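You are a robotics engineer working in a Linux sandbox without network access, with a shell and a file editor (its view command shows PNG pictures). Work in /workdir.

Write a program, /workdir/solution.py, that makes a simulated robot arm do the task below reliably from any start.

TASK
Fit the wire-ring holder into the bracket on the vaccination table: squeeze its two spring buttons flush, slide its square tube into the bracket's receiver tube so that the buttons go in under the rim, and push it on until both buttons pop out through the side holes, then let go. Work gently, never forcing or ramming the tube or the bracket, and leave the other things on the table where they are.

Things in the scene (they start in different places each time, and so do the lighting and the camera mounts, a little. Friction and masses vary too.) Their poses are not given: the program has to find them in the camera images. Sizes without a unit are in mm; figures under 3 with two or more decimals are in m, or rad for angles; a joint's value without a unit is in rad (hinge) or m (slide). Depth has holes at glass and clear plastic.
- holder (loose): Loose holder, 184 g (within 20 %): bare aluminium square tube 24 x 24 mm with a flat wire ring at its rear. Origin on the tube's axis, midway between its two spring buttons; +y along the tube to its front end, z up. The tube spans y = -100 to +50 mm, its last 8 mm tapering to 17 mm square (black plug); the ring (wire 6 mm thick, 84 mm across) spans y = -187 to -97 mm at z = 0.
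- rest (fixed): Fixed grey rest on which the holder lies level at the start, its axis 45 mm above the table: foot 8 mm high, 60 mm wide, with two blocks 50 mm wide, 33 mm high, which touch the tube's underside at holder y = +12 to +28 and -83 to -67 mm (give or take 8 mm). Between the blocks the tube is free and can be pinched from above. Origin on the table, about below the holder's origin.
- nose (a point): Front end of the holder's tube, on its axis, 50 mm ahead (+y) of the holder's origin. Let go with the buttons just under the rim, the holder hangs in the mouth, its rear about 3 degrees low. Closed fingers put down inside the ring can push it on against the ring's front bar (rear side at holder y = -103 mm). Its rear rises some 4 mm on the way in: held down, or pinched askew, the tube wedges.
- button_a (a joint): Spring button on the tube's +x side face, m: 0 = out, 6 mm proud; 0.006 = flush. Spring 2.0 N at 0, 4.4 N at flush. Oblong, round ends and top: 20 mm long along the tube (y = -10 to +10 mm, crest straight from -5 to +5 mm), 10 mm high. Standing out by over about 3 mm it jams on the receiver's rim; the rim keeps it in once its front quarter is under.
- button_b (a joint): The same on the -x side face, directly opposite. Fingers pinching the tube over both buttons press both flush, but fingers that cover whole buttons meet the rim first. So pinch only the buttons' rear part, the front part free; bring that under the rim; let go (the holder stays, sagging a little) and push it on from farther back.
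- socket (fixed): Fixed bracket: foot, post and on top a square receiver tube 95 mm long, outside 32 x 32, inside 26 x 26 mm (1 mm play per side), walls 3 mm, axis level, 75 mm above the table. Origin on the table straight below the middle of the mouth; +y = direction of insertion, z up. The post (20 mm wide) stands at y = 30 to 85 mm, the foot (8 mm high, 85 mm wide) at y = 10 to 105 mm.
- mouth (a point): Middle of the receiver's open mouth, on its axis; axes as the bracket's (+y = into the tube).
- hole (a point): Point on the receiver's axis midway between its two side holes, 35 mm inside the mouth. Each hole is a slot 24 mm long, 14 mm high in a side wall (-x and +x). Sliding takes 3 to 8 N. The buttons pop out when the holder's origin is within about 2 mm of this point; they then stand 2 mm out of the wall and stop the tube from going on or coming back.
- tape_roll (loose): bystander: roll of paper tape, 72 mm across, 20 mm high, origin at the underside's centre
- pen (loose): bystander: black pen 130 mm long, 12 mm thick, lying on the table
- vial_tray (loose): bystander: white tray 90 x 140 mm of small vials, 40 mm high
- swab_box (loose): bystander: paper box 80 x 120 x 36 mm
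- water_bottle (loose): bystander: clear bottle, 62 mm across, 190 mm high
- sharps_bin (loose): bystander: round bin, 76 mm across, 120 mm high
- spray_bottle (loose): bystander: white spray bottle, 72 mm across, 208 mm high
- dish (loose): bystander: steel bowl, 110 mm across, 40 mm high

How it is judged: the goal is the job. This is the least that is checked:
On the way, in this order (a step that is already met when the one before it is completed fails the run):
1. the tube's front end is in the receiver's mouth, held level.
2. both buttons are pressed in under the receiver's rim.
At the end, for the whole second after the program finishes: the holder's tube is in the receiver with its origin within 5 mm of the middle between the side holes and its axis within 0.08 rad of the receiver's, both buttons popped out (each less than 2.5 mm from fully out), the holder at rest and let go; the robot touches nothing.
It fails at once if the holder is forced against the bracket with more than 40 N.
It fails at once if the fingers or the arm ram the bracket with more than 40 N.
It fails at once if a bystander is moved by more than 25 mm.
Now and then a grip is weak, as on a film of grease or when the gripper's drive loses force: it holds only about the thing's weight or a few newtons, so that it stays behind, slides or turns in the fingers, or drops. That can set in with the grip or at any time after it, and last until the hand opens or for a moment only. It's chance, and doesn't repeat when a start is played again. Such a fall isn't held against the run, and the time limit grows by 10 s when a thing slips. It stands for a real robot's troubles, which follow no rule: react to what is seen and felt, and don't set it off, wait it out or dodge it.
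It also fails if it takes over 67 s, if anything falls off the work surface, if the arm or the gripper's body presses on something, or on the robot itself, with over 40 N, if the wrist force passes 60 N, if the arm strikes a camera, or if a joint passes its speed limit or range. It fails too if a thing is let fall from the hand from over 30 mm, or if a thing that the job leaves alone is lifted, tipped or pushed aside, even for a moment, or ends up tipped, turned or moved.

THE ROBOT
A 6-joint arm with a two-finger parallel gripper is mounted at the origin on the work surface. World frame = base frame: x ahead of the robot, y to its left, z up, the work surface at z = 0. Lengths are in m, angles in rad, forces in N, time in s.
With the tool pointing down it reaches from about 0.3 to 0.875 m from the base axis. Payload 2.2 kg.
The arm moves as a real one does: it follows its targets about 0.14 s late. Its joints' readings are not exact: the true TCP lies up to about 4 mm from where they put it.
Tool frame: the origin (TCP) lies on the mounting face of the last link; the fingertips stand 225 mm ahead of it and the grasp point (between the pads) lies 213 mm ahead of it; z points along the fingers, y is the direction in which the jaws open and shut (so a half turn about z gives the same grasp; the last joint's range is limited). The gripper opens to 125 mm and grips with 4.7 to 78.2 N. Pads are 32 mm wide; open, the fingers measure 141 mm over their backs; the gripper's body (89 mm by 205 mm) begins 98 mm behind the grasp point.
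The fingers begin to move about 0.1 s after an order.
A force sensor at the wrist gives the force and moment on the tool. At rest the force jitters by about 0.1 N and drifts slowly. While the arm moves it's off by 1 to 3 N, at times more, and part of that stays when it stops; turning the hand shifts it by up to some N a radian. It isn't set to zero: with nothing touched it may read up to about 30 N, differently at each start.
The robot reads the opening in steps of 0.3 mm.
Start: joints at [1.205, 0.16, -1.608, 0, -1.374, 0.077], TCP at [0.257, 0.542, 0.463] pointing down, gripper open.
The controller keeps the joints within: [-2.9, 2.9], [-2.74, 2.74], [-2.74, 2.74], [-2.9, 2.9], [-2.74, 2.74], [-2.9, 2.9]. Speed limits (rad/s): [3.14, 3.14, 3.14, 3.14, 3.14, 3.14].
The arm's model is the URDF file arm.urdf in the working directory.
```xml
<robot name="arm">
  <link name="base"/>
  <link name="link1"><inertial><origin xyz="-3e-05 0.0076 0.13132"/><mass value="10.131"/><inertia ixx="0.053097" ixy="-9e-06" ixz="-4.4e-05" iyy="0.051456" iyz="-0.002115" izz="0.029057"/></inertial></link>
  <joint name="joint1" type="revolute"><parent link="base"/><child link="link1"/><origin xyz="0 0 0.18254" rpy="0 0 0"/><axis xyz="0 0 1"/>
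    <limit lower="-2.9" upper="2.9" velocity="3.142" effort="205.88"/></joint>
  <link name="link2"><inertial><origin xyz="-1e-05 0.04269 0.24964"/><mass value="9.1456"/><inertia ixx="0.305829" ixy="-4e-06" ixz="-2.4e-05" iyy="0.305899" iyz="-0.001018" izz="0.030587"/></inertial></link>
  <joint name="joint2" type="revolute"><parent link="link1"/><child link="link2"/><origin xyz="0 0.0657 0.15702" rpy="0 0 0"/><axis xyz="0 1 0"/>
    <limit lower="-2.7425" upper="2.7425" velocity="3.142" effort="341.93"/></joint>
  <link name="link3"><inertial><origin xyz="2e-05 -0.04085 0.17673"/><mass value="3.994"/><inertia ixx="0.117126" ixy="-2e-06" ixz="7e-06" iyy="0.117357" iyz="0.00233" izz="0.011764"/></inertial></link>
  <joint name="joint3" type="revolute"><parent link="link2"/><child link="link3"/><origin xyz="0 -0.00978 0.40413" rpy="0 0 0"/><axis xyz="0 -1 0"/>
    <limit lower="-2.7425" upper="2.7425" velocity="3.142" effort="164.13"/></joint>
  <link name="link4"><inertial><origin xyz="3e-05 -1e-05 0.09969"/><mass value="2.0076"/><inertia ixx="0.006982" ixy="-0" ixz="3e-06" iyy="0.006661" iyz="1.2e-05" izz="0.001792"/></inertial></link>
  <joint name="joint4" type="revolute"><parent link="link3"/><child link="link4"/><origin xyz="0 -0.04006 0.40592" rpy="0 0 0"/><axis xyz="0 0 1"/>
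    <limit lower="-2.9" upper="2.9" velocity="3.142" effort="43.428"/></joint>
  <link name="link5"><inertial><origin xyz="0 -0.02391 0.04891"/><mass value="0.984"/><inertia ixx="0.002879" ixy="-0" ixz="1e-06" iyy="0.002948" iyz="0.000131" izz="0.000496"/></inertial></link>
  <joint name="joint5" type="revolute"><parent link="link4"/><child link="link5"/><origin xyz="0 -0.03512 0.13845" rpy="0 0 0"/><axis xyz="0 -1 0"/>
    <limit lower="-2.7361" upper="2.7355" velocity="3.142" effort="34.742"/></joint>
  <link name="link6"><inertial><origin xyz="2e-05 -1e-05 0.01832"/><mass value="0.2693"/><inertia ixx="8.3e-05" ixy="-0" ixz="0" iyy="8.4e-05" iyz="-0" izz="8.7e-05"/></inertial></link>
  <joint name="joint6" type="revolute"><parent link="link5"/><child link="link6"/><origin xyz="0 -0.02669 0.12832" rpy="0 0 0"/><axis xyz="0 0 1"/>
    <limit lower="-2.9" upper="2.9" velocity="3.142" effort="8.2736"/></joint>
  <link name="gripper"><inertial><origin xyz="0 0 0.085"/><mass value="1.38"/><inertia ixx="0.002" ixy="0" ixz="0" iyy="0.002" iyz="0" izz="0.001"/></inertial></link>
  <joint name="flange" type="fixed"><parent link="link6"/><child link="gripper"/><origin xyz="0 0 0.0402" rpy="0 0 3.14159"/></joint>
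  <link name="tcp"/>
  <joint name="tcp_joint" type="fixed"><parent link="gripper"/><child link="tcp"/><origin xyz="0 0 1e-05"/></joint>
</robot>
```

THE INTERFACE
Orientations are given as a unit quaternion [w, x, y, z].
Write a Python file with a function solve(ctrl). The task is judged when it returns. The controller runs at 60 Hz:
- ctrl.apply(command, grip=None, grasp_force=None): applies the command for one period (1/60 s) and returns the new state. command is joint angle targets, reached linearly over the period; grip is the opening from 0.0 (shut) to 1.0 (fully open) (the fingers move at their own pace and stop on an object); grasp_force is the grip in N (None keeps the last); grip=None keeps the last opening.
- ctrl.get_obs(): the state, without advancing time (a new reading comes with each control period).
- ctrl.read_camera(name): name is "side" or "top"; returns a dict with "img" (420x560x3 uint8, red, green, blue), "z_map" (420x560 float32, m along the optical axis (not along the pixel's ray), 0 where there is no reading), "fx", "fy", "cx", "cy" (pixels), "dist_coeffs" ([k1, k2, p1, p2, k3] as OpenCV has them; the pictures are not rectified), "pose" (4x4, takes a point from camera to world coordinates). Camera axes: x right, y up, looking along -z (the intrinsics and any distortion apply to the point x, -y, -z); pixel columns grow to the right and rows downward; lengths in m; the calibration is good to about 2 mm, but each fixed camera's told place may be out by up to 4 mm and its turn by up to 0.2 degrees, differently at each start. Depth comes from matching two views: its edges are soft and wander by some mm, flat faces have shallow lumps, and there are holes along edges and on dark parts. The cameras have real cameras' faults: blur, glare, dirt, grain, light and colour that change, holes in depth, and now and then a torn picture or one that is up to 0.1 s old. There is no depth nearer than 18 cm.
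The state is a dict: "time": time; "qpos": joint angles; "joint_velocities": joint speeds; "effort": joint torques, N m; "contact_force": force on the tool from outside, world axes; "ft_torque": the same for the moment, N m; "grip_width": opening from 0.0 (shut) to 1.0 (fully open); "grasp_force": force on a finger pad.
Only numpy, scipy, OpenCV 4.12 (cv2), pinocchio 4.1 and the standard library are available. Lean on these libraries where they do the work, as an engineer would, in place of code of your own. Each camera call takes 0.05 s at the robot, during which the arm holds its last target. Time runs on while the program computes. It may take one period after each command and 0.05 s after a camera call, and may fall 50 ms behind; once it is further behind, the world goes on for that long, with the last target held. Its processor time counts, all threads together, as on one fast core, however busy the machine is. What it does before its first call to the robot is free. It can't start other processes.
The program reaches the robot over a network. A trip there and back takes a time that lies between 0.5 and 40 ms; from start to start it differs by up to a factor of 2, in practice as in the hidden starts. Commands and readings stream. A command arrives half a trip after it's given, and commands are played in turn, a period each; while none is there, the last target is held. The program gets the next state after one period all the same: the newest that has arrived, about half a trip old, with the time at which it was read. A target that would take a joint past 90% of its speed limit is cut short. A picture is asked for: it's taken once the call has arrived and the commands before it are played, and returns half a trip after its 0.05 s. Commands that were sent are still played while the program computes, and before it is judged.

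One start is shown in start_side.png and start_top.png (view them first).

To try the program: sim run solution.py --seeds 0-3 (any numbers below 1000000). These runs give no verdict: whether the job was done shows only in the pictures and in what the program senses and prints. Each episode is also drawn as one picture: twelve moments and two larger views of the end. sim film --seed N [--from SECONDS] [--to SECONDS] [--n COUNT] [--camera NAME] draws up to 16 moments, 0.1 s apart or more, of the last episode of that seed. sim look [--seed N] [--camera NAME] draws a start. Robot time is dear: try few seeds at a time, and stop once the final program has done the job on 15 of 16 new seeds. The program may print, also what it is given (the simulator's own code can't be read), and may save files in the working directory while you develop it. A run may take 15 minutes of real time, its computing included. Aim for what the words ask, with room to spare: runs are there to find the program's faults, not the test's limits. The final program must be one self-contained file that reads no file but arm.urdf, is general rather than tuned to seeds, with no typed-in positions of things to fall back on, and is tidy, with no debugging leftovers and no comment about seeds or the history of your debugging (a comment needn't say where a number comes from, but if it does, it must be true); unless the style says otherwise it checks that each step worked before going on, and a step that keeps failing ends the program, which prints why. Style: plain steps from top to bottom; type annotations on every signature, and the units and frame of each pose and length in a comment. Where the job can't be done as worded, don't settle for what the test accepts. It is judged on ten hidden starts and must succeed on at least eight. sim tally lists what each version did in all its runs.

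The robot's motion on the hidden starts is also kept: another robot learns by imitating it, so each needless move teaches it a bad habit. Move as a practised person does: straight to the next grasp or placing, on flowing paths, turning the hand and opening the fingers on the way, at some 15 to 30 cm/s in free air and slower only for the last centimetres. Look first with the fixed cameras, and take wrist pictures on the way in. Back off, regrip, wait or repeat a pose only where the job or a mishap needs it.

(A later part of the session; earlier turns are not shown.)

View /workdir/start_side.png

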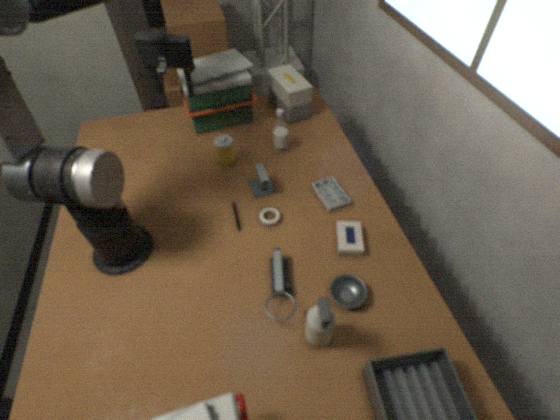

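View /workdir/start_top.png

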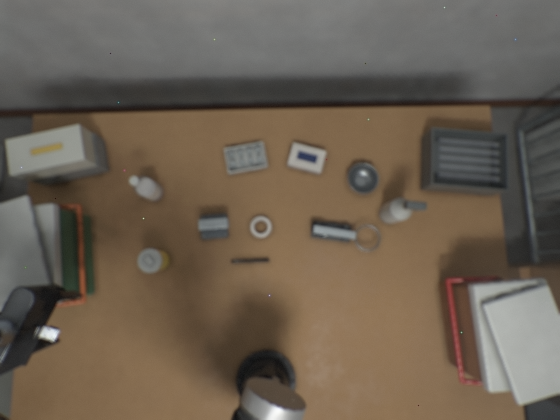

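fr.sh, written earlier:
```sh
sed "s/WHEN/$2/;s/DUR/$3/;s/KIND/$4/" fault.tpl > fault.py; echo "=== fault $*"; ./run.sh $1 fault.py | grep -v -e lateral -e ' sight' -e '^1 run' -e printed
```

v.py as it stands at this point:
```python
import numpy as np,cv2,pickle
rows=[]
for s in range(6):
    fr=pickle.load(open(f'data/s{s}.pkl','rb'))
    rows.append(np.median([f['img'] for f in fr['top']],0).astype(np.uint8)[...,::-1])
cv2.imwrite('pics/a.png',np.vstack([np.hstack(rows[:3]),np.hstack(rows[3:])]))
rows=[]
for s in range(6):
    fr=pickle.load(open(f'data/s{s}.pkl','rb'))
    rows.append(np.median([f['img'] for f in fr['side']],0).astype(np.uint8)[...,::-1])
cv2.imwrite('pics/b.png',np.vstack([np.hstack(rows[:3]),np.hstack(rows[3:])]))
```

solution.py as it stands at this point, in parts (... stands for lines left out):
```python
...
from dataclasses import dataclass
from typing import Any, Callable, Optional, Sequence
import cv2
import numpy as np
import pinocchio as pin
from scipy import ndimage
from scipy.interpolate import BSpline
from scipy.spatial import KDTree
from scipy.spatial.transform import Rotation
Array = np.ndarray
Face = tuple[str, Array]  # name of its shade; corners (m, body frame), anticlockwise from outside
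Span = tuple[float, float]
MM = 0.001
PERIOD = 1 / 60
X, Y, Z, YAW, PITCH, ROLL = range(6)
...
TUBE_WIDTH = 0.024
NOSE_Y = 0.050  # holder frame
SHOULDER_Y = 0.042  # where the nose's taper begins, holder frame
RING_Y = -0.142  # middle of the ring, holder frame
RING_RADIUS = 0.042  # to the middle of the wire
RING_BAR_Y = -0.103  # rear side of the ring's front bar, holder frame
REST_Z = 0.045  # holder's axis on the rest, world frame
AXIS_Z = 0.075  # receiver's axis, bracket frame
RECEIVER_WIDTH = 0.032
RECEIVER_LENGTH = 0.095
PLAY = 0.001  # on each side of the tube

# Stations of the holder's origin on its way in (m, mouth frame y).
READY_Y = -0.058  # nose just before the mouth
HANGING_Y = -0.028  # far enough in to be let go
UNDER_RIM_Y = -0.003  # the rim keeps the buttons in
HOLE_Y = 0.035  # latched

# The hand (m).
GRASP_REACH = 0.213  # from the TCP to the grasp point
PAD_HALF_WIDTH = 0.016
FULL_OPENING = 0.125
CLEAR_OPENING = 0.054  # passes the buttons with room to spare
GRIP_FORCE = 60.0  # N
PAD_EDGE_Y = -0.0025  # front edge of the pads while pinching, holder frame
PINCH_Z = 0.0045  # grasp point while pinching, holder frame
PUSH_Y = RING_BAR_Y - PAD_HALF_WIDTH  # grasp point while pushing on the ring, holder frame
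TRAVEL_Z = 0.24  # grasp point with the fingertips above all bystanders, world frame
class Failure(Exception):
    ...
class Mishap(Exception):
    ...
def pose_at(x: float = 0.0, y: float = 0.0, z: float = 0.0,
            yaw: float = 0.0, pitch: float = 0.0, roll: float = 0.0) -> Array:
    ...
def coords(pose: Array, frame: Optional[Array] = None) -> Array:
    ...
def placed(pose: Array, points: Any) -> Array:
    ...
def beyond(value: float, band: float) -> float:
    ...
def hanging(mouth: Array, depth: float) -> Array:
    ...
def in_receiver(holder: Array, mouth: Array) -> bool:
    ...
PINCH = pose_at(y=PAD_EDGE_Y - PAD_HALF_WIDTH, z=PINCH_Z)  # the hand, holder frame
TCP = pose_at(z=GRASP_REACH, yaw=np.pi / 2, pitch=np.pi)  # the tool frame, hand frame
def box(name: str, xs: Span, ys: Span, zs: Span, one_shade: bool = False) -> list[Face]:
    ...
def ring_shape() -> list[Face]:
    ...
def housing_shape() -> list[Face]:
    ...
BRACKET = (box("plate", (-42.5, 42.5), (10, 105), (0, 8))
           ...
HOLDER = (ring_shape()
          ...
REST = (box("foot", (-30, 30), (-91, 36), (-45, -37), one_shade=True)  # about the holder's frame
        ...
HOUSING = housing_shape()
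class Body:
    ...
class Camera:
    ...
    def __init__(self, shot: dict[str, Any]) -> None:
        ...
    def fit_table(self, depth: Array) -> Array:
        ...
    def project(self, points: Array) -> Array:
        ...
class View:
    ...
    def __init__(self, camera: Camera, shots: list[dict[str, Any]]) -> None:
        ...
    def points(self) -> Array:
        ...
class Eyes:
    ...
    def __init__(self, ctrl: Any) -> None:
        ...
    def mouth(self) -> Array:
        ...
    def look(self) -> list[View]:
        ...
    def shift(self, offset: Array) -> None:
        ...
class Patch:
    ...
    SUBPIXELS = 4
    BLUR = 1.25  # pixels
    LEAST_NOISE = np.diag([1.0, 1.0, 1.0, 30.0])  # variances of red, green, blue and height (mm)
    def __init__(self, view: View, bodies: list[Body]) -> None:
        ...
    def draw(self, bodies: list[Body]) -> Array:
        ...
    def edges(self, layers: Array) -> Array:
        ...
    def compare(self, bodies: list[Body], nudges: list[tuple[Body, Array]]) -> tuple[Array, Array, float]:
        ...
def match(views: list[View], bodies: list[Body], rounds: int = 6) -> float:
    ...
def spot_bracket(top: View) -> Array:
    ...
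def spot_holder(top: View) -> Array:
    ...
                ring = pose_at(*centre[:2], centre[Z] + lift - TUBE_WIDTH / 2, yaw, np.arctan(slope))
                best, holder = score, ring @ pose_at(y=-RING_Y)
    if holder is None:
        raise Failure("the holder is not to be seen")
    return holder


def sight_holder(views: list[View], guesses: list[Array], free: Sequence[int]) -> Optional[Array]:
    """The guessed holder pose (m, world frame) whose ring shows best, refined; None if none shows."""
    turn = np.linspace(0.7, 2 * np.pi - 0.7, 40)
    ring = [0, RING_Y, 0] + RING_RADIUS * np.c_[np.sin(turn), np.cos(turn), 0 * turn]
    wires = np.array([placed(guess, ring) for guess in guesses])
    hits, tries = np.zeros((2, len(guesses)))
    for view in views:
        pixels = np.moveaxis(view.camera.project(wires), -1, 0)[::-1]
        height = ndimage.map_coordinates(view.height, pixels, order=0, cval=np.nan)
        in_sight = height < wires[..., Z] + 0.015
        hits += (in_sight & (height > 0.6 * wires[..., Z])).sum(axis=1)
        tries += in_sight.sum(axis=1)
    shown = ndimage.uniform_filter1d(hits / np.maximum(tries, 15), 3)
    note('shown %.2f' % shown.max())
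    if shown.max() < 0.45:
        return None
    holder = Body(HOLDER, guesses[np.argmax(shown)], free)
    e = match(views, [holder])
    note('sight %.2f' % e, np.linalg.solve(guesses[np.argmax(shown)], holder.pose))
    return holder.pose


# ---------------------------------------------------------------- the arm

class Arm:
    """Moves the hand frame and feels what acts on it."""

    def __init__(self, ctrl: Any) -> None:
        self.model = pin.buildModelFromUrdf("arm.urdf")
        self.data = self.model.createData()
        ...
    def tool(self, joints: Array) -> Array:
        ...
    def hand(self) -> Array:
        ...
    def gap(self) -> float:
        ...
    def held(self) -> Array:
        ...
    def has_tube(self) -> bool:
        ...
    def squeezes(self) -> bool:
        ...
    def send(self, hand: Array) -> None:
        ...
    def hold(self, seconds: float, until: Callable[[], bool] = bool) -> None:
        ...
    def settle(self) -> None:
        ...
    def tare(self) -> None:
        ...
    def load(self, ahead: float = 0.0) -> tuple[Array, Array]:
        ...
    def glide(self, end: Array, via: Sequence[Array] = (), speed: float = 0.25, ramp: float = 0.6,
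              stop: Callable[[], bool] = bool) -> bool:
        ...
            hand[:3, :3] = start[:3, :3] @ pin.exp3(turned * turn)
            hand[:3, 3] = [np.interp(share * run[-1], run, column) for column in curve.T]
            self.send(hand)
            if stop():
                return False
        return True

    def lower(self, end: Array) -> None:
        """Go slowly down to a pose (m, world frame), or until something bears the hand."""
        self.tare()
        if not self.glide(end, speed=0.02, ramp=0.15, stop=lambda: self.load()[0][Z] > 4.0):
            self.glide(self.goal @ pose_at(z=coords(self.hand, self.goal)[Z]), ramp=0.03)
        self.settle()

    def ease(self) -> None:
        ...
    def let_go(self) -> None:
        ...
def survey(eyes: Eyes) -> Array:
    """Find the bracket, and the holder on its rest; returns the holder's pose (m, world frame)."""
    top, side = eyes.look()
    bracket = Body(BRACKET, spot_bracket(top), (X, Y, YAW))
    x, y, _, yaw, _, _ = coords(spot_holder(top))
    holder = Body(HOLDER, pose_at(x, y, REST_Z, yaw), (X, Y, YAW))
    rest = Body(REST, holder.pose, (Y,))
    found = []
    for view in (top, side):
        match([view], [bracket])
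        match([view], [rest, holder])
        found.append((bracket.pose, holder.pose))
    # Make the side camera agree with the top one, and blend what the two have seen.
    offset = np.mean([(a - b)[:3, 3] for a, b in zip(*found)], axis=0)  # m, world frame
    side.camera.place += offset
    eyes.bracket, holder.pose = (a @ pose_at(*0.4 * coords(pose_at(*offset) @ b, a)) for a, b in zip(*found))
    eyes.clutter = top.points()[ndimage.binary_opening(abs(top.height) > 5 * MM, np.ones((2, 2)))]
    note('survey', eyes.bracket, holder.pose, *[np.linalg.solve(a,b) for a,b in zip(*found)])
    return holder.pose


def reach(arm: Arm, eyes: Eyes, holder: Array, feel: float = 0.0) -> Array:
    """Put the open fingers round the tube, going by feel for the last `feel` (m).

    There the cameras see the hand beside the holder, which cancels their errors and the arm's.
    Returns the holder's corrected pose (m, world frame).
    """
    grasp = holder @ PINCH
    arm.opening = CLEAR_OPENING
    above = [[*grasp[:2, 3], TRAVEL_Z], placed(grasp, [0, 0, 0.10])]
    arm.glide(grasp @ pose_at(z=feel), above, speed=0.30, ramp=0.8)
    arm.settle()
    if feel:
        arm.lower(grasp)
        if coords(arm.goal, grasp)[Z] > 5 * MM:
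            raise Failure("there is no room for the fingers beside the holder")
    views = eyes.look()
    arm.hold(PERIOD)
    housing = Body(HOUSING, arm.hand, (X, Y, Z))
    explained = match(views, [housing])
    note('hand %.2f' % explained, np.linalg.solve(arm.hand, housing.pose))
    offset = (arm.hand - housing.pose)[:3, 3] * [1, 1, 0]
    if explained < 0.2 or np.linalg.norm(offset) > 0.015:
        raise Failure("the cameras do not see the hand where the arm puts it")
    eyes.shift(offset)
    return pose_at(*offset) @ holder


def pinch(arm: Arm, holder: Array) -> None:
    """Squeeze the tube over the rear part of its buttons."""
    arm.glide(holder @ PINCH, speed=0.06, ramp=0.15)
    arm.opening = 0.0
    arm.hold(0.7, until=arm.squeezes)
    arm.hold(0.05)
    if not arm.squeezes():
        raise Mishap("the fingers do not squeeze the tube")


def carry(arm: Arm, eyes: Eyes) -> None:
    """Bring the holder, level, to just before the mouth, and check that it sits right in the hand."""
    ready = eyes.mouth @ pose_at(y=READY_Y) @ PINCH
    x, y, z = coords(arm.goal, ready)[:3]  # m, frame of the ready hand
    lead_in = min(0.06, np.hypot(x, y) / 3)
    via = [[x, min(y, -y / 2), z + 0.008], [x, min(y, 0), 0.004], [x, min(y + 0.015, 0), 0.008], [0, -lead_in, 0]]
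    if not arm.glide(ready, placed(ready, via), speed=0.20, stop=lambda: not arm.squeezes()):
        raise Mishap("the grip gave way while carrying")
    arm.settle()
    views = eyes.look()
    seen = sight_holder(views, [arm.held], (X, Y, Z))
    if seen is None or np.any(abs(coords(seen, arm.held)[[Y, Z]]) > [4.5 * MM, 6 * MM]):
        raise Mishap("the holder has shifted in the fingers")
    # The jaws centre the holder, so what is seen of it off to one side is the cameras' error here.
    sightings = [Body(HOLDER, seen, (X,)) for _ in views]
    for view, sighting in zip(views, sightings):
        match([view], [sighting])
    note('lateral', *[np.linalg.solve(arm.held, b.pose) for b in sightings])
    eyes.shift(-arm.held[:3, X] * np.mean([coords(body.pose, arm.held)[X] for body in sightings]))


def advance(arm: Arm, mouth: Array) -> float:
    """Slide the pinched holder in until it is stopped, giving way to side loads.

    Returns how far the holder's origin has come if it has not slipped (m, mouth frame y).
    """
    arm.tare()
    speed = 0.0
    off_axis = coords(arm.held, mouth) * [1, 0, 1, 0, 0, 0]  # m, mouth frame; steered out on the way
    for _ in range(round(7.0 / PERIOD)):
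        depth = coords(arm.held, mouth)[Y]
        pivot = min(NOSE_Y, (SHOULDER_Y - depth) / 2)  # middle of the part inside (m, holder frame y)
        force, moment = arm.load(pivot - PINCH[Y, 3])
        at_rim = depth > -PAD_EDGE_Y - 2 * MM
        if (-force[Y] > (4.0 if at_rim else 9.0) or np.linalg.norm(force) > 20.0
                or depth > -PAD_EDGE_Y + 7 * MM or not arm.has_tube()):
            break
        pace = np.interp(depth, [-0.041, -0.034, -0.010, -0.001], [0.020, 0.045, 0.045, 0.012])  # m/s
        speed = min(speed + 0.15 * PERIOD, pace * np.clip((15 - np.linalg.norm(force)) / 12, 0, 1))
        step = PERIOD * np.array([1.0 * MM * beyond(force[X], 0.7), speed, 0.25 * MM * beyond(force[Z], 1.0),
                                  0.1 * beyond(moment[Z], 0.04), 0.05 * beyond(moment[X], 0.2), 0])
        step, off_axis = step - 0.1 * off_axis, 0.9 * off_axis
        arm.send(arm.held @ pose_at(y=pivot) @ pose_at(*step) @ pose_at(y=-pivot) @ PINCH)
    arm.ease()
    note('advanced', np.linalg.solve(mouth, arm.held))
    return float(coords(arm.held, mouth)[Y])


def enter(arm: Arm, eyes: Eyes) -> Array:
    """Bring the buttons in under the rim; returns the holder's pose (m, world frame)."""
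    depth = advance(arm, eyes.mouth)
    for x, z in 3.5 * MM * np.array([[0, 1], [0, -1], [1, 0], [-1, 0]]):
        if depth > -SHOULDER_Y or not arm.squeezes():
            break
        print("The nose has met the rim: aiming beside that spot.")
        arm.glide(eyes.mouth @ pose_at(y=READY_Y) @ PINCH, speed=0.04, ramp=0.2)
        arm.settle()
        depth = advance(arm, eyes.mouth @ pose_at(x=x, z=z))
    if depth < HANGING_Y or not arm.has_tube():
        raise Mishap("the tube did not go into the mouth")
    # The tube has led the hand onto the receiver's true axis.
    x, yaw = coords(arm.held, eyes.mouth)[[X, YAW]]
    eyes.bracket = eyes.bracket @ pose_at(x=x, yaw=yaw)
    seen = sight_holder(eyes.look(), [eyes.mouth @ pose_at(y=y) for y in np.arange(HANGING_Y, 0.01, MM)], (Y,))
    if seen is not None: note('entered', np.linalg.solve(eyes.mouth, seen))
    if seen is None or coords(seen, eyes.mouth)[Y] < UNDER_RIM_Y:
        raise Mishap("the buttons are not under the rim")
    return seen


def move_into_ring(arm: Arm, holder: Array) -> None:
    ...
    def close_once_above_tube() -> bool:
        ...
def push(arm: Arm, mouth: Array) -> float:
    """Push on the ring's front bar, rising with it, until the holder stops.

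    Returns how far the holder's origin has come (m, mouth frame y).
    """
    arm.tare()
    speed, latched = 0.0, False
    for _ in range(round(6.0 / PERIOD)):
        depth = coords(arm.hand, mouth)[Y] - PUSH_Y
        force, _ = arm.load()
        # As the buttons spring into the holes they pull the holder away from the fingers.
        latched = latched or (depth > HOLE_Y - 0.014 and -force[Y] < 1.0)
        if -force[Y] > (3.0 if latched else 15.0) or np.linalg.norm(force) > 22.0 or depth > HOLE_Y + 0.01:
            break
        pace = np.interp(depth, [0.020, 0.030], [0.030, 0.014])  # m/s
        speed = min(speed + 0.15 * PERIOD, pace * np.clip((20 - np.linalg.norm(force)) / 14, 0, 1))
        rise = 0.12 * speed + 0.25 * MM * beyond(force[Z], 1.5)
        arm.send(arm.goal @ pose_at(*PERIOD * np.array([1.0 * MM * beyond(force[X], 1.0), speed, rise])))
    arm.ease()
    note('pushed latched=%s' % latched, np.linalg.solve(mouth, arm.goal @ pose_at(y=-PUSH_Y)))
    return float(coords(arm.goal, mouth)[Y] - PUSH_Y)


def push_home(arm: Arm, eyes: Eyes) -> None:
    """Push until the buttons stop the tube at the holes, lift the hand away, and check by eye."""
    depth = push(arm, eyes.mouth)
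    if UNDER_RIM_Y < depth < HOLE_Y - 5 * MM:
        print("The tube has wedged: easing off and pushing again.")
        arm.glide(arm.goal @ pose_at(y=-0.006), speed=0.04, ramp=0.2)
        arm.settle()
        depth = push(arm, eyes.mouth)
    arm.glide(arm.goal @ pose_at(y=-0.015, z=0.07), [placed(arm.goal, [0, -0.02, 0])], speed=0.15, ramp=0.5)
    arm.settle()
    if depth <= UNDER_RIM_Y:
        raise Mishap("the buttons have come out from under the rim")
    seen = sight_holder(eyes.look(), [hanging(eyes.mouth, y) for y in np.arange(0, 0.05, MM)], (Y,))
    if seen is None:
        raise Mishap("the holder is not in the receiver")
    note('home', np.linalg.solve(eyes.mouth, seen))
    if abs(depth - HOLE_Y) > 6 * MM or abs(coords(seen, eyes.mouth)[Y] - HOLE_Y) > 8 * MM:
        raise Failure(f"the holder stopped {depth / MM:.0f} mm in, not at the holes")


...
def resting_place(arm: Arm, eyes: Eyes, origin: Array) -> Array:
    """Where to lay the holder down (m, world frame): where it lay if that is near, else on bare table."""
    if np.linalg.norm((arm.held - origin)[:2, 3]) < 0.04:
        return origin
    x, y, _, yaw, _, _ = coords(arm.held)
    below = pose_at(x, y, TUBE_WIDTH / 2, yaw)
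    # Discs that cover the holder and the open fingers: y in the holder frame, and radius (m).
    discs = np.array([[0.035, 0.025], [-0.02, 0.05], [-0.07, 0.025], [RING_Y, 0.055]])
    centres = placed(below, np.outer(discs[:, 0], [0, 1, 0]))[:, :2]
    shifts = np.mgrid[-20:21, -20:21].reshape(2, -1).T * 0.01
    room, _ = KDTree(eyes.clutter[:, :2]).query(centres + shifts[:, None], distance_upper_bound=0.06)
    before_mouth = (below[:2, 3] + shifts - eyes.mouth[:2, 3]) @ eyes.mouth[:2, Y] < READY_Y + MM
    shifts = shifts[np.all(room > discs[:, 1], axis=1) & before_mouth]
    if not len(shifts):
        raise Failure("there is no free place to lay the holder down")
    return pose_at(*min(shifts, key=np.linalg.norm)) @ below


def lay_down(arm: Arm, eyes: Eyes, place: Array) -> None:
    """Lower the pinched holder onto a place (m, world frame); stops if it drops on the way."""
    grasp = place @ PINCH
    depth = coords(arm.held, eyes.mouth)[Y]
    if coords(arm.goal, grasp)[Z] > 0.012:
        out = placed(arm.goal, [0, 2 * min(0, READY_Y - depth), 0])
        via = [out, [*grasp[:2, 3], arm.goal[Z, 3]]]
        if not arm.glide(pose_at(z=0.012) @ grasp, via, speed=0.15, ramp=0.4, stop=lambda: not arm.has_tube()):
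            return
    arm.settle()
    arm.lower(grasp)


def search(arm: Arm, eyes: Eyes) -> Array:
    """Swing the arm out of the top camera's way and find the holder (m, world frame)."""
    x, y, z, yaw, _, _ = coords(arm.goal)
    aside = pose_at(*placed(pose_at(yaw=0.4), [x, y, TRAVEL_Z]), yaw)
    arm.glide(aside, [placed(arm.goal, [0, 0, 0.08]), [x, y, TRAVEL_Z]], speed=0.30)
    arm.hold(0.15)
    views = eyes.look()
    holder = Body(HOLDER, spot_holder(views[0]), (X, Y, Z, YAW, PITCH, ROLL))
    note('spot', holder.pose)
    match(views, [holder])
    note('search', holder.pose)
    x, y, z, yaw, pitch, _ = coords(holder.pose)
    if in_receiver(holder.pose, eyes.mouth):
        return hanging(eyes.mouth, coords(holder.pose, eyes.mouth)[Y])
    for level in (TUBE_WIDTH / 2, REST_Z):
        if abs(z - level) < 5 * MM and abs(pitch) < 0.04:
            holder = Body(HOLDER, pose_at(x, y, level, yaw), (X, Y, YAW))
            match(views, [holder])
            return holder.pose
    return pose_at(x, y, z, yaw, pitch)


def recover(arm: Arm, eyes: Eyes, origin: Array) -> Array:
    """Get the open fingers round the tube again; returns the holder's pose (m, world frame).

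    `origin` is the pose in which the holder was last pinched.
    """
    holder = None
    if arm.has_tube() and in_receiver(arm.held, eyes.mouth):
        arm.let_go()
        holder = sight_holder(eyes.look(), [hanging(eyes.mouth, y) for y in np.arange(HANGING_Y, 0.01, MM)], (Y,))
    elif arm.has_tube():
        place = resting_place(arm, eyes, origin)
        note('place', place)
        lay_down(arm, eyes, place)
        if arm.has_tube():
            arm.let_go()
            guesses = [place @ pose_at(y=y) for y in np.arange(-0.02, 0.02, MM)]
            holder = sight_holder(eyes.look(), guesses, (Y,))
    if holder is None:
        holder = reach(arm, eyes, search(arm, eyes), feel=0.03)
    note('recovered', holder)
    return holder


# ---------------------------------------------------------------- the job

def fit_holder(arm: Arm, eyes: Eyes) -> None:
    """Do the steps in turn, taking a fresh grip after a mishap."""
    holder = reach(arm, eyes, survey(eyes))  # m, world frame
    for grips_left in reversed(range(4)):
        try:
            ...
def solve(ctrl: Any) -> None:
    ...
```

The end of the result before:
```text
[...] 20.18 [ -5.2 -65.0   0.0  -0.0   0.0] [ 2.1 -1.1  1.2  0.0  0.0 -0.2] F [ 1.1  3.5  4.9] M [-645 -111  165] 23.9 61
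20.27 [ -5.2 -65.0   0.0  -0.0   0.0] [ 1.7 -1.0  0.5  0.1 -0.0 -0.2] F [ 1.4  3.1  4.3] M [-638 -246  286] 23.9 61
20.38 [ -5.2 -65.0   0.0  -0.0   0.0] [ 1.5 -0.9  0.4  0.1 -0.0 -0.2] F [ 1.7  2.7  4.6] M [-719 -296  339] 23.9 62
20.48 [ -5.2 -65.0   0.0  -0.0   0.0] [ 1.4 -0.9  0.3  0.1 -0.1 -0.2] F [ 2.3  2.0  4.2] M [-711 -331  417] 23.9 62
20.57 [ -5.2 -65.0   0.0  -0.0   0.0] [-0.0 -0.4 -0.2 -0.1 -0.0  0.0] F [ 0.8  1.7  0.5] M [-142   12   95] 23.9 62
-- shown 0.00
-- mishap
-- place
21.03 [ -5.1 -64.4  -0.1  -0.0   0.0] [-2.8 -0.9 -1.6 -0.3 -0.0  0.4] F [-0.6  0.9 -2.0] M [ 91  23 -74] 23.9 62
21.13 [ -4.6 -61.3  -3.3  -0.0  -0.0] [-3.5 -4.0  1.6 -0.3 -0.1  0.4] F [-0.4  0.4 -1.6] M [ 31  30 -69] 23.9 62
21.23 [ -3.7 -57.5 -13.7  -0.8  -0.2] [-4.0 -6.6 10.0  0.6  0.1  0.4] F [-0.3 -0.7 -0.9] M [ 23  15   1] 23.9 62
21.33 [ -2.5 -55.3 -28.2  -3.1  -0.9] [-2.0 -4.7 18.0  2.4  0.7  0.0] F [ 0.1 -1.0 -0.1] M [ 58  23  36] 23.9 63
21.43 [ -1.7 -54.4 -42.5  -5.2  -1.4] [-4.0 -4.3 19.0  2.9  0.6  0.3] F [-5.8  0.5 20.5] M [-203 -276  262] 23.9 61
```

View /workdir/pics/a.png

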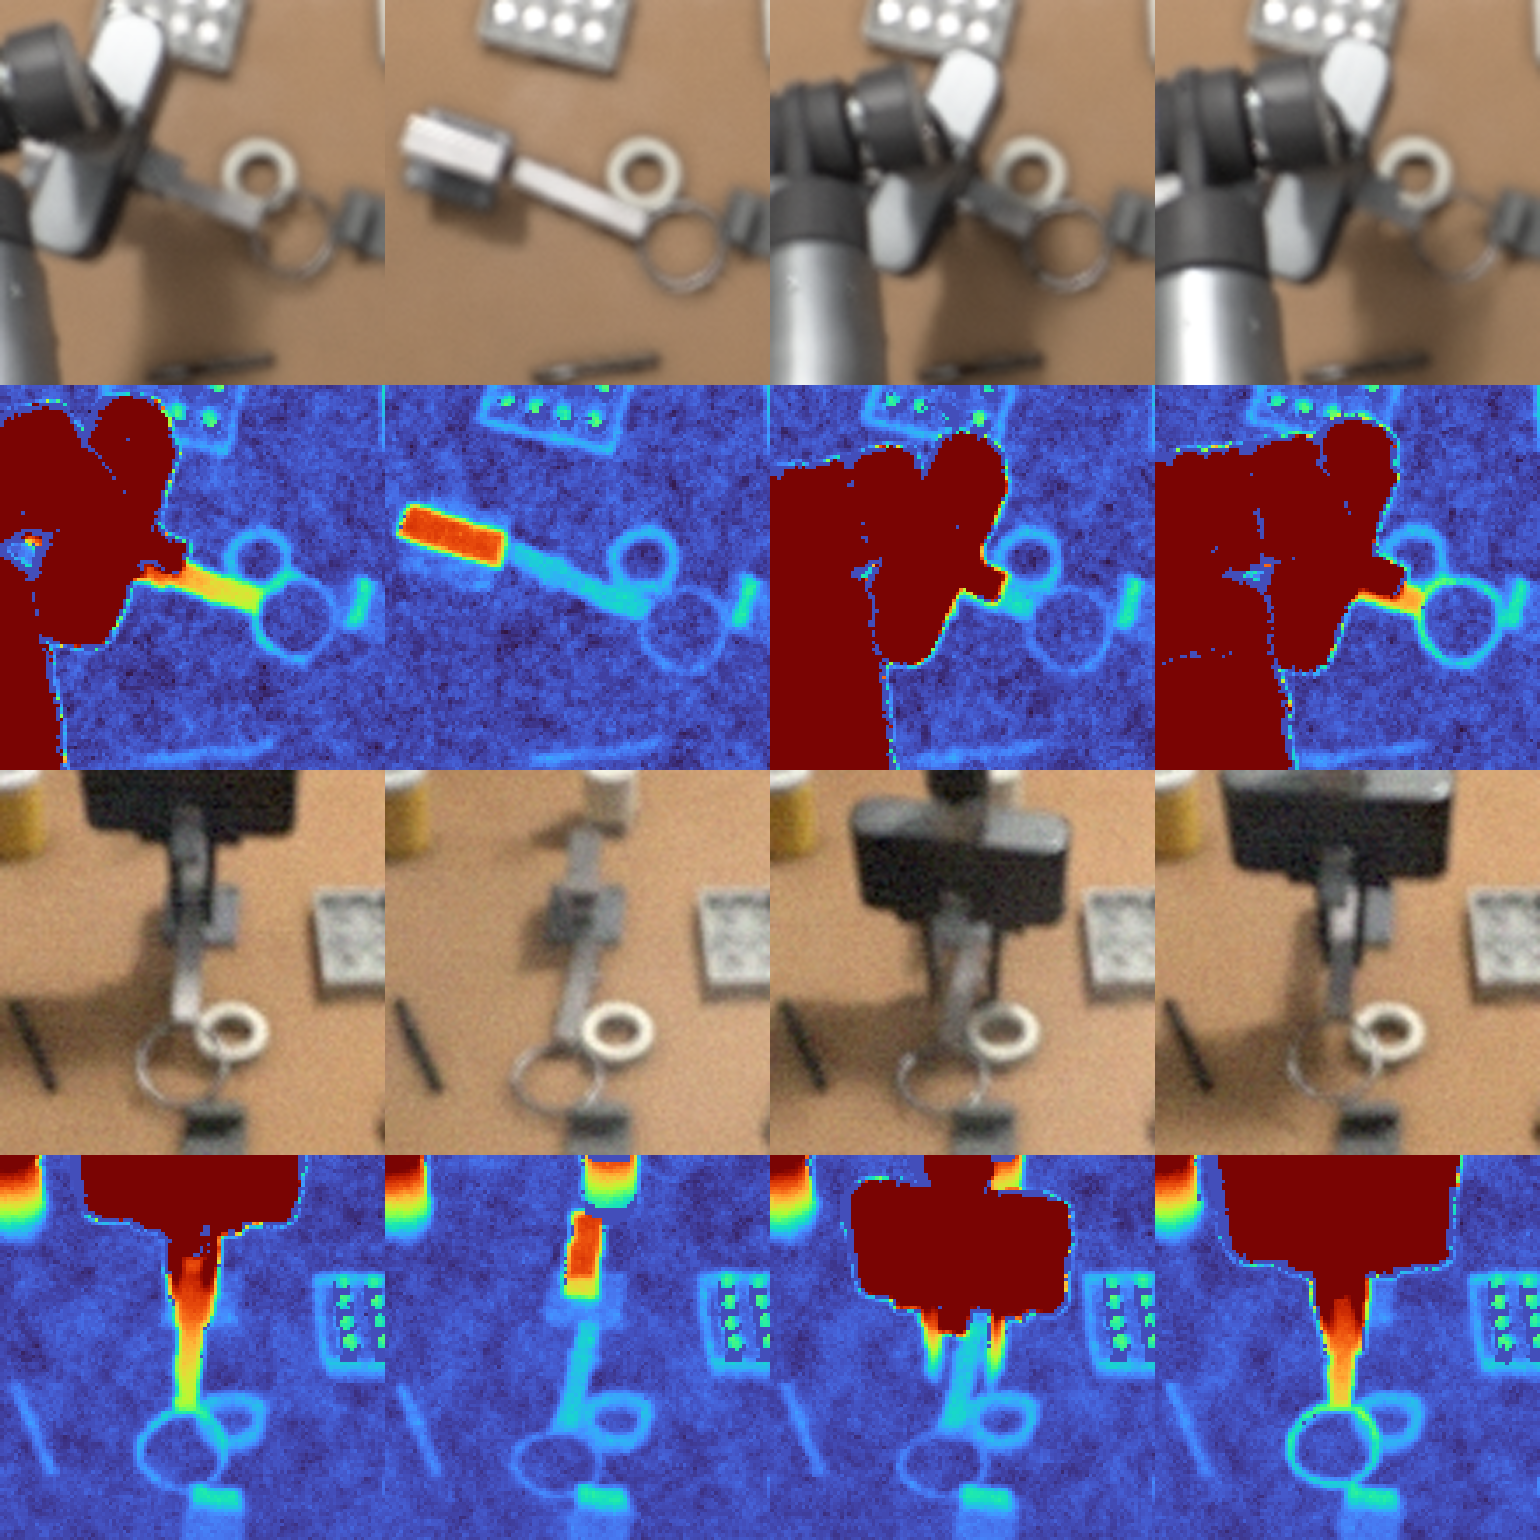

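```bash
cd /workdir; python3 - <<'E'
s=open('solution.py').read()
def rep(a,b):
    global s
    assert s.count(a)==1,a
    s=s.replace(a,b)
def repf(name,nxt,b):
    global s
    i=s.index(name); j=s.index(nxt,i); s=s[:i]+b+s[j:]
repf("    def lower(","    def ease(",'''    def lower(self, end: Array, early_limit: float = 4.0) -> None:
        """Go slowly down to a pose (m, world frame), or until something bears the hand.

        Above the last 15 mm it gives way only to more than `early_limit` (N).
        """
        def borne() -> bool:
            return self.load()[0][Z] > (early_limit if coords(self.hand, end)[Z] > 0.015 else 4.0)

        if not self.glide(end, speed=0.02, ramp=0.15, stop=borne):
            self.glide(self.goal @ pose_at(z=coords(self.hand, self.goal)[Z]), ramp=0.03)
        self.settle()

    def snagged(self) -> bool:
        """Whether the hand has met something in what should be free air."""
        return bool(np.linalg.norm(self.load()[0]) > 12.0)

    def halt(self) -> None:
        """Bring the target, which runs ahead of the arm, back to where the hand is."""
        self.glide(self.hand, speed=0.4, ramp=0.03)

''')
rep('''        arm.lower(grasp)
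        if coords''','''        arm.tare()
        arm.lower(grasp)
        if coords''')
rep('''    arm.glide(holder @ PINCH, speed=0.06, ramp=0.15)
    arm.opening = 0.0
''','''    arm.glide(holder @ PINCH, speed=0.06, ramp=0.15)
    arm.opening = 0.0
    arm.tare()
''')
repf("    x, y, z = coords(arm.goal, ready)","    arm.settle()",'''    x, y, z = coords(arm.goal, ready)[:3]  # m, frame of the ready hand
    lead_in = min(0.06, np.hypot(x, y) / 3)
    if y > 2 * MM:  # the nose may lie under the receiver: rise only halfway until it is out
        halfway = max(z, -0.035)
        lift = [[x, y, halfway]] * 2 + [[x, -0.005, halfway]] * 2 + [[x, -0.005, 0.004]]
    else:
        lift = [[x, y, z / 2], [x, y, 0.004], [x, min(y + 0.015, 0), 0.008]]
    if not arm.glide(ready, placed(ready, lift + [[0, -lead_in, 0]]), speed=0.20 if y < -0.04 else 0.08,
                     stop=lambda: arm.snagged() or not arm.squeezes()):
        why = "the holder has caught on something" if arm.snagged() else "the grip gave way while carrying"
        arm.halt()
        raise Mishap(why)
''')
rep('''        if (-force[Y] > (4.0 if at_rim else 9.0) or np.linalg.norm(force) > 20.0
                or depth > -PAD_EDGE_Y + 7 * MM or not arm.has_tube()):
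''','''        # Once the nose is in, the receiver bears the holder and a weaker grip will do.
        gripped = arm.has_tube() if depth > NOSE_IN_Y else arm.squeezes()
        if (-force[Y] > (4.0 if at_rim else 9.0) or np.linalg.norm(force) > 20.0
                or depth > -PAD_EDGE_Y + 7 * MM or not gripped):
''')
rep("if depth > -SHOULDER_Y or not","if depth > NOSE_IN_Y or not")
rep("HANGING_Y = -0.028","NOSE_IN_Y = -0.040  # past the taper\nHANGING_Y = -0.028")
rep("UNDER_RIM_Y = -0.003","UNDER_RIM_Y = -0.002")
rep("shown.max() < 0.45","shown.max() < 0.35")
rep("top.points()[ndimage.binary_opening(abs(top.height) > 5 * MM, np.ones((2, 2)))]",
    "top.points()[(abs(top.height) > 5 * MM) & (abs(cv2.blur(np.nan_to_num(top.height), (3, 3))) > 6.5 * MM)]")
rep('''    if np.linalg.norm((arm.held - origin)[:2, 3]) < 0.04:
''','''    if np.linalg.norm(coords(arm.held, origin)[:3]) < 0.05:
''')
repf("def lay_down(","# ---------------------------------------------------------------- the job",'''def lay_down(arm: Arm, eyes: Eyes, place: Array) -> None:
    """Lower the pinched holder onto a place (m, world frame); stops if it drops on the way."""
    grasp = place @ PINCH
    above = pose_at(z=min(0.025, arm.goal[Z, 3] - grasp[Z, 3])) @ grasp
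    out_of_mouth = placed(arm.goal, [0, min(0, READY_Y - coords(arm.held, eyes.mouth)[Y]), 0])
    via = [out_of_mouth] * 3 + [[*grasp[:2, 3], arm.goal[Z, 3]]] * 2
    if not arm.glide(above, via, speed=0.12, ramp=0.4, stop=lambda: arm.snagged() or not arm.has_tube()):
        arm.halt()
    if arm.has_tube():  # a holder that has tipped in the fingers takes some force to turn level again
        arm.lower(pose_at(z=grasp[Z, 3] - arm.goal[Z, 3]) @ arm.goal, early_limit=14.0)


def search(arm: Arm, eyes: Eyes) -> Array:
    """Swing the arm out of the top camera's way and find the holder (m, world frame)."""
    x, y, _, yaw, _, _ = coords(arm.goal)
    aside = pose_at(*placed(pose_at(yaw=0.4), [x, y, TRAVEL_Z]), yaw)
    arm.glide(aside, [placed(arm.goal, [0, 0, 0.08]), [x, y, TRAVEL_Z]], speed=0.30)
    arm.hold(0.15)
    holder = locate_holder(eyes.look())
    note('search', holder)
    return hanging(eyes.mouth, coords(holder, eyes.mouth)[Y]) if in_receiver(holder, eyes.mouth) else holder


def recover(arm: Arm, eyes: Eyes, origin: Array) -> Array:
    """Get the open fingers round the tube again; returns the holder's pose (m, world frame).

    `origin` is the pose in which the holder was last pinched.
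    """
    holder = None
    if arm.has_tube() and in_receiver(arm.held, eyes.mouth) and sight_hanging(eyes) is not None:
        arm.let_go()
        holder = sight_hanging(eyes)
    elif arm.has_tube():
        place = resting_place(arm, eyes, origin)
        note('place', place)
        lay_down(arm, eyes, place)
        if arm.has_tube():
            arm.let_go()
            guesses = [place @ pose_at(y=y) for y in np.arange(-0.02, 0.02, MM)]
            holder = sight_holder(eyes.look(), guesses, (Y,))
    if holder is None:
        holder = reach(arm, eyes, search(arm, eyes), feel=0.025)
    note('recovered', holder)
    return holder


''')
rep("if np.linalg.norm(coords(arm.held, origin)[:3]) < 0.05:","if np.linalg.norm(coords(arm.held, origin)[:3]) < 0.05 and not in_receiver(origin, eyes.mouth):")
rep("    seen = sight_holder(eyes.look(), [hanging(eyes.mouth, y) for y in np.arange(0, 0.05, MM)], (Y,))","    seen = sight_hanging(eyes)")
rep("def sight_holder(",'''def locate_holder(views: list[View]) -> Array:
    """Pose of the holder (m, world frame) wherever it lies in plain sight."""
    holder = Body(HOLDER, spot_holder(views[0]), (X, Y, YAW))
    points = np.concatenate([view.points()[abs(view.height - 0.06) < 0.05] for view in views])
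    for _ in range(2):  # height and slope from the depth along the tube's top, the rest from edges
        x, y, z = placed(np.linalg.inv(holder.pose @ pose_at(z=TUBE_WIDTH / 2)), points).T
        crest = (abs(x) < 5 * MM) & (y > -0.09) & (y < 0.03) & (abs(z) < 0.01)
        if crest.sum() < 30:
            raise Failure("the holder's tube is not to be seen")
        slope, lift = np.polyfit(y[crest], z[crest], 1)
        holder.pose = holder.pose @ pose_at(z=lift, pitch=np.arctan(slope))
        match(views, [holder])
    x, y, z, yaw, pitch, _ = coords(holder.pose)
    note('raw', holder.pose)
    for level in (TUBE_WIDTH / 2, REST_Z):  # flat on the table, or on the rest
        if abs(z - level) < 4 * MM and abs(pitch) < 0.035:
            z, pitch = level, 0.0
    return pose_at(x, y, z, yaw, pitch)


def sight_holder(''')
rep('''# ---------------------------------------------------------------- the arm
''','''def sight_hanging(eyes: Eyes) -> Optional[Array]:
    """Pose of the holder (m, world frame) if it is seen hanging in the receiver."""
    return sight_holder(eyes.look(), [hanging(eyes.mouth, y) for y in np.arange(HANGING_Y, 0.05, MM)], (Y,))


# ---------------------------------------------------------------- the arm
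''')
open('solution.py','w').write(s)
E
cat > t3.py <<'E'
import solution as S,pickle,time,numpy as np,cv2
S.note=lambda tag,*poses: print(tag,' | '.join(' '.join('%.1f'%v for v in S.coords(p)*[1e3,1e3,1e3,57.3,57.3,57.3]) for p in poses[:2]))
class C:
    def load(s,a,k): s.P=[p for _,_,p in pickle.load(open(f'data/pic_s{a}_{k}.pkl','rb'))]
    def read_camera(s,n): return s.P.pop(0)
ims=[]
for s,ks in ((10,[0]),(12,[0]),(13,[0]),(14,[0]),(20,[0,7]),(21,[0,5]),(22,[0,2]),(23,[0,5])):
    c=C(); c.load(s,0); e=S.Eyes(c); S.survey(e)
    im=np.zeros((400,400),np.uint8); p=((e.clutter[:,:2]-[.15,-.4])*500).astype(int); p=p[((p>=0)&(p<400)).all(1)]; im[399-p[:,0],399-p[:,1]]=255; im[0]=im[:,0]=128; ims.append(im)
    for k in ks:
        try: c.load(s,k)
        except OSError: continue
        S.locate_holder(e.look())
cv2.imwrite('pics/a.png',np.vstack([np.hstack(ims[:4]),np.hstack(ims[4:])]))
E
OMP_NUM_THREADS=1 python3 t3.py
```

View /workdir/pics/a.png

```text
survey 592.5 110.6 0.0 -14.5 0.0 0.0 | 515.4 -186.6 45.0 12.8 0.0 0.0
raw 515.6 -186.8 44.6 12.8 -0.9 0.0
survey 516.1 177.6 0.0 -12.6 0.0 0.0 | 510.5 -178.5 45.0 -14.9 0.0 0.0
raw 510.6 -178.6 44.4 -15.0 -0.4 -0.0
survey 587.9 170.5 0.0 -9.7 0.0 0.0 | 487.6 -104.8 45.0 -17.5 0.0 0.0
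raw 487.6 -105.1 44.9 -17.5 -0.2 -0.0
survey 581.5 124.8 0.0 14.6 0.0 0.0 | 535.9 -150.1 45.0 5.7 0.0 0.0
raw 536.1 -150.1 44.7 5.8 0.3 0.0
survey 520.8 129.2 0.0 1.3 0.0 0.0 | 513.7 -204.0 45.0 18.5 0.0 0.0
raw 514.3 -203.2 44.8 18.3 -0.7 0.0
survey 582.0 149.5 0.0 -17.3 0.0 0.0 | 544.8 -105.8 45.0 -14.3 0.0 0.0
raw 544.8 -105.8 43.9 -14.4 -0.8 -0.0
raw 571.3 102.8 10.5 -22.8 -0.6 -0.0
survey 528.5 107.6 0.0 6.0 0.0 0.0 | 507.6 -111.5 45.0 10.6 0.0 0.0
raw 507.9 -111.8 45.0 10.7 -0.1 0.0
raw 531.9 52.5 31.7 -0.9 -0.3 0.0
survey 568.0 145.2 0.0 -15.4 0.0 0.0 | 539.6 -126.6 45.0 -12.2 0.0 0.0
raw 539.6 -126.3 45.5 -12.2 0.6 0.0
raw 579.0 183.5 78.8 -15.8 5.3 -0.2
```

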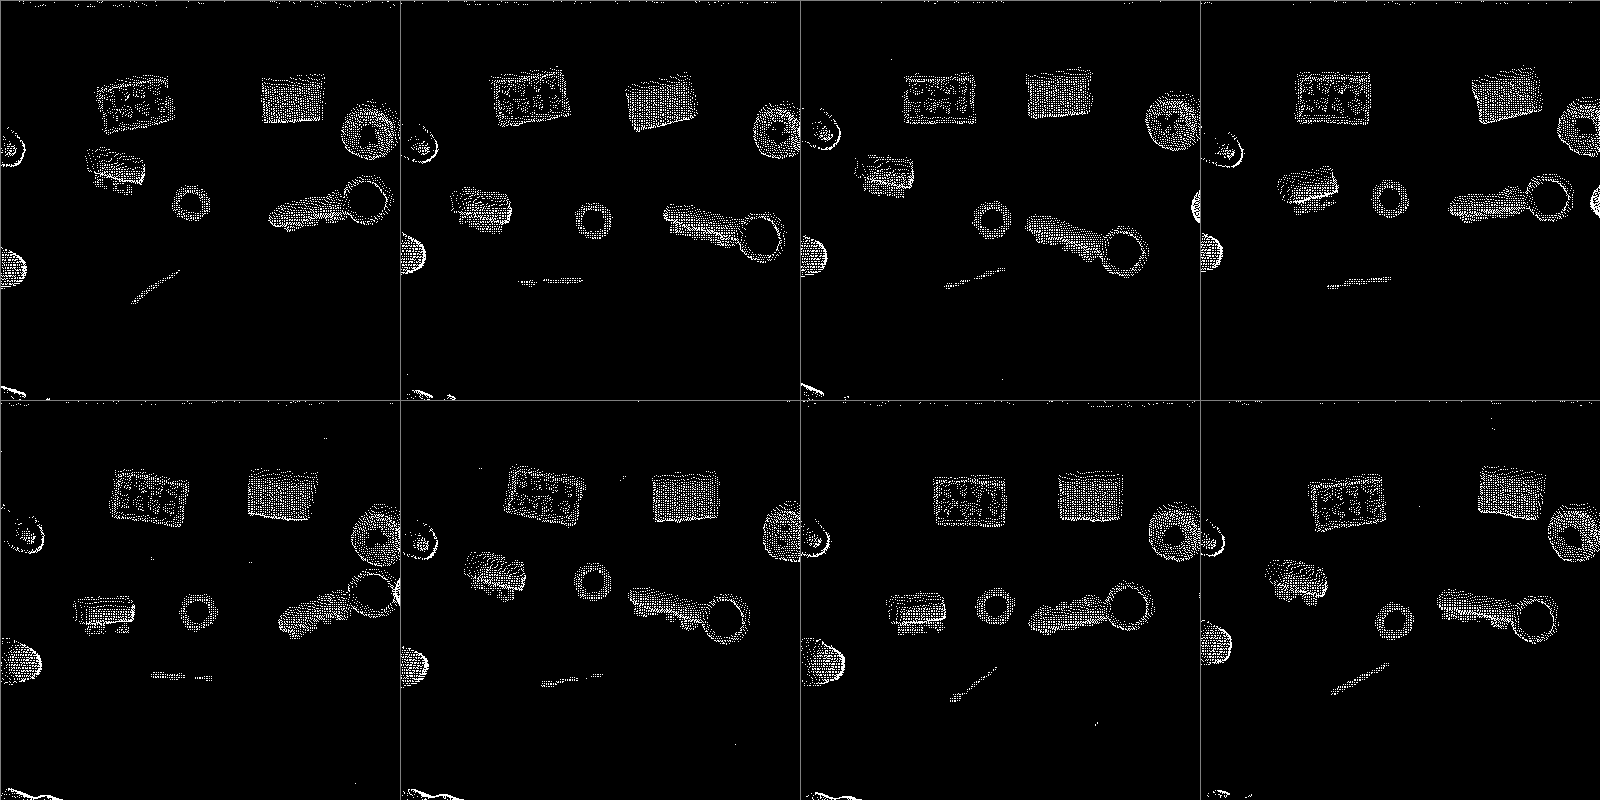

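```bash
cd /workdir; sed -i "s/-e lateral/-e lateral -e survey -e CHECK -e ' hand ' -e drawn/" fr.sh; bash fr.sh 21 3.0 99 weak; bash fr.sh 24 3.2 0.2 drop; bash fr.sh 25 4.35 0.3 drop; bash fr.sh 26 0.6 0.2 drop; bash fr.sh 27 1.0 0.2 drop; bash fr.sh 28 0.3 99 weak
```

```text
=== fault 21 3.0 99 weak
seed 21: ran (28.2 s, 0.96 s of it while the program computed)
  peaks (forces smoothed over 0.04 s; joint_speed as a share of its limit): {'wrist_N': 10.07, 'joint_speed': 0.25}
    7.5 shown 0.41 
    8.2 advanced 0.3 -57.7 0.0 -0.0 0.0 0.0
    Taking a fresh grip: the tube did not go into the mouth.
    8.2 mishap 556.7 90.0 75.0 -17.3 0.0 0.0
    8.2 place 516.7 100.0 12.0 -17.3 0.0 0.0
    11.4 shown 0.65 
    11.4 recovered 516.9 100.6 12.0 -17.3 0.0 0.0
    14.3 shown 0.79 
    17.3 advanced -0.9 0.5 -0.0 0.0 0.0 0.0
    17.3 shown 0.76 
    17.3 entered 0.0 1.1 0.0 -0.0 0.0 0.0
    21.5 pushed latched=True 0.0 34.7 1.1 -0.0 0.0 0.0
    22.9 shown 0.84 
    22.9 home 0.0 38.5 -0.1 -0.0 1.4 -0.0
    The holder is latched in the bracket.
    tag 0.40586 t 25.9
=== fault 24 3.2 0.2 drop
seed 24: ran (33.63 s, 0.82 s of it while the program computed)
  peaks (forces smoothed over 0.04 s; joint_speed as a share of its limit): {'wrist_N': 8.92, 'joint_speed': 0.25}
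    7.7 shown 0.72 
    8.7 advanced -0.0 -51.9 0.0 -0.0 0.0 -0.0
    Taking a fresh grip: the tube did not go into the mouth.
    8.7 mishap 524.6 72.9 75.0 0.4 0.0 -0.0
    8.7 place 454.6 62.9 12.0 0.4 0.0 0.0
    10.8 raw 531.0 78.5 11.8 -3.5 0.7 -0.0
    10.8 search 531.0 78.5 12.0 -3.5 0.0 0.0
    15.5 recovered 530.8 78.9 12.0 -3.5 0.0 0.0
    Taking a fresh grip: the grip gave way while carrying.
    16.2 mishap 530.6 79.0 11.8 -3.5 0.0 0.0
    16.2 place 530.8 78.9 12.0 -3.5 0.0 0.0
    17.4 shown 0.42 
    17.4 recovered 530.8 79.2 12.0 -3.5 0.0 0.0
    19.9 shown 0.66 
    23.1 advanced 0.0 2.9 0.0 0.0 -0.0 -0.0
    23.1 shown 0.71 
    23.1 entered -0.0 2.8 0.0 0.0 0.0 0.0
    27.4 pushed latched=True -0.0 37.4 1.3 -0.0 0.0 -0.0
    28.7 shown 0.65 
    28.7 home -0.0 38.9 -0.0 0.0 1.4 -0.0
    The holder is latched in the bracket.
    tag 0.37532 t 31.6
=== fault 25 4.35 0.3 drop
seed 25: ran (23.38 s, 0.5 s of it while the program computed)
  peaks (forces smoothed over 0.04 s; joint_speed as a share of its limit): {'wrist_N': 8.61, 'joint_speed': 0.39}
    Taking a fresh grip: the grip gave way while carrying.
    6.0 mishap 463.2 -196.1 47.3 14.7 0.1 0.1
    6.0 place 464.5 -196.7 45.0 14.7 0.0 0.0
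    6.7 shown 0.73 
    6.7 recovered 464.6 -197.0 45.0 14.7 0.0 0.0
    9.8 shown 0.66 
    13.0 advanced 0.0 3.8 0.0 0.0 0.0 0.0
    13.0 shown 0.76 
    13.0 entered -0.0 4.9 0.0 -0.0 0.0 0.0
    17.3 pushed latched=True 0.0 38.4 1.1 0.0 0.0 0.0
    18.6 shown 0.88 
    18.6 home 0.0 38.8 -0.1 -0.0 1.4 -0.0
    The holder is latched in the bracket.
    tag 0.37572 t 21.5
=== fault 26 0.6 0.2 drop
seed 26: ran (25.79 s, 0.86 s of it while the program computed)
  peaks (forces smoothed over 0.04 s; joint_speed as a share of its limit): {'wrist_N': 11.61, 'joint_speed': 0.28}
    Taking a fresh grip: the grip gave way while carrying.
    6.2 mishap 546.0 -160.5 51.9 -14.1 0.0 0.2
    6.2 place 547.7 -161.0 45.0 -14.1 0.0 0.0
    6.8 shown 0.83 
    6.8 recovered 548.5 -157.5 45.0 -14.1 0.0 0.0
    Taking a fresh grip: the grip gave way while carrying.
    8.0 mishap 548.2 -157.7 45.0 -14.1 -0.0 0.0
    8.0 place 548.5 -157.5 45.0 -14.1 0.0 0.0
    8.8 shown 0.73 
    8.8 recovered 550.8 -148.6 45.0 -14.1 0.0 0.0
    11.6 shown 0.76 
    14.9 advanced 0.0 4.9 0.0 0.0 0.0 0.0
    14.9 shown 0.79 
    14.9 entered -0.0 5.3 0.0 0.0 0.0 0.0
    19.3 pushed latched=True 0.0 39.1 1.2 0.0 0.0 0.0
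    20.6 shown 0.77 
    20.6 home 0.0 40.4 -0.0 0.0 1.4 -0.0
    The holder is latched in the bracket.
    tag 0.40612 t 23.7
=== fault 27 1.0 0.2 drop
seed 27: ran (29.15 s, 0.92 s of it while the program computed)
  peaks (forces smoothed over 0.04 s; joint_speed as a share of its limit): {'wrist_N': 7.1, 'joint_speed': 0.25}
    Taking a fresh grip: the grip gave way while carrying.
    6.4 mishap 559.5 -77.6 81.5 -12.0 0.0 -0.1
    6.4 place 499.5 -47.6 12.0 -12.0 0.0 0.0
    8.4 raw 509.8 -32.3 12.0 -15.4 -0.4 -0.0
    8.4 search 509.8 -32.3 12.0 -15.4 0.0 0.0
    13.0 recovered 509.7 -32.7 12.0 -15.4 0.0 0.0
    15.0 shown 0.67 
    18.2 advanced -2.1 4.3 0.0 0.0 0.0 0.0
    18.2 shown 0.84 
    18.2 entered -0.0 4.7 0.0 0.0 0.0 0.0
    22.5 pushed latched=True 0.0 38.8 1.2 -0.0 0.0 0.0
    23.9 shown 0.72 
    23.9 home -0.0 39.9 -0.0 0.0 1.4 -0.0
    The holder is latched in the bracket.
    tag 0.37771 t 26.9
=== fault 28 0.3 99 weak
seed 28: ran (23.43 s, 0.55 s of it while the program computed)
  peaks (forces smoothed over 0.04 s; joint_speed as a share of its limit): {'wrist_N': 8.85, 'joint_speed': 0.41}
    Taking a fresh grip: the fingers do not squeeze the tube.
    5.5 mishap 472.9 -173.4 45.0 20.7 0.0 0.0
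    5.5 place 472.9 -173.4 45.0 20.7 0.0 0.0
    6.2 shown 0.74 
    6.2 recovered 472.4 -172.1 45.0 20.7 0.0 0.0
    9.5 shown 0.63 
    12.8 advanced 0.0 3.4 0.0 -0.0 0.0 -0.0
    12.8 shown 0.61 
    12.8 entered -0.0 5.4 0.0 0.0 0.0 0.0
    17.0 pushed latched=True -0.0 37.7 1.0 -0.0 0.0 -0.0
    18.4 shown 0.73 
    18.4 home 0.0 39.8 -0.0 0.0 1.4 -0.0
    The holder is latched in the bracket.
    tag 0.37058 t 21.4
```

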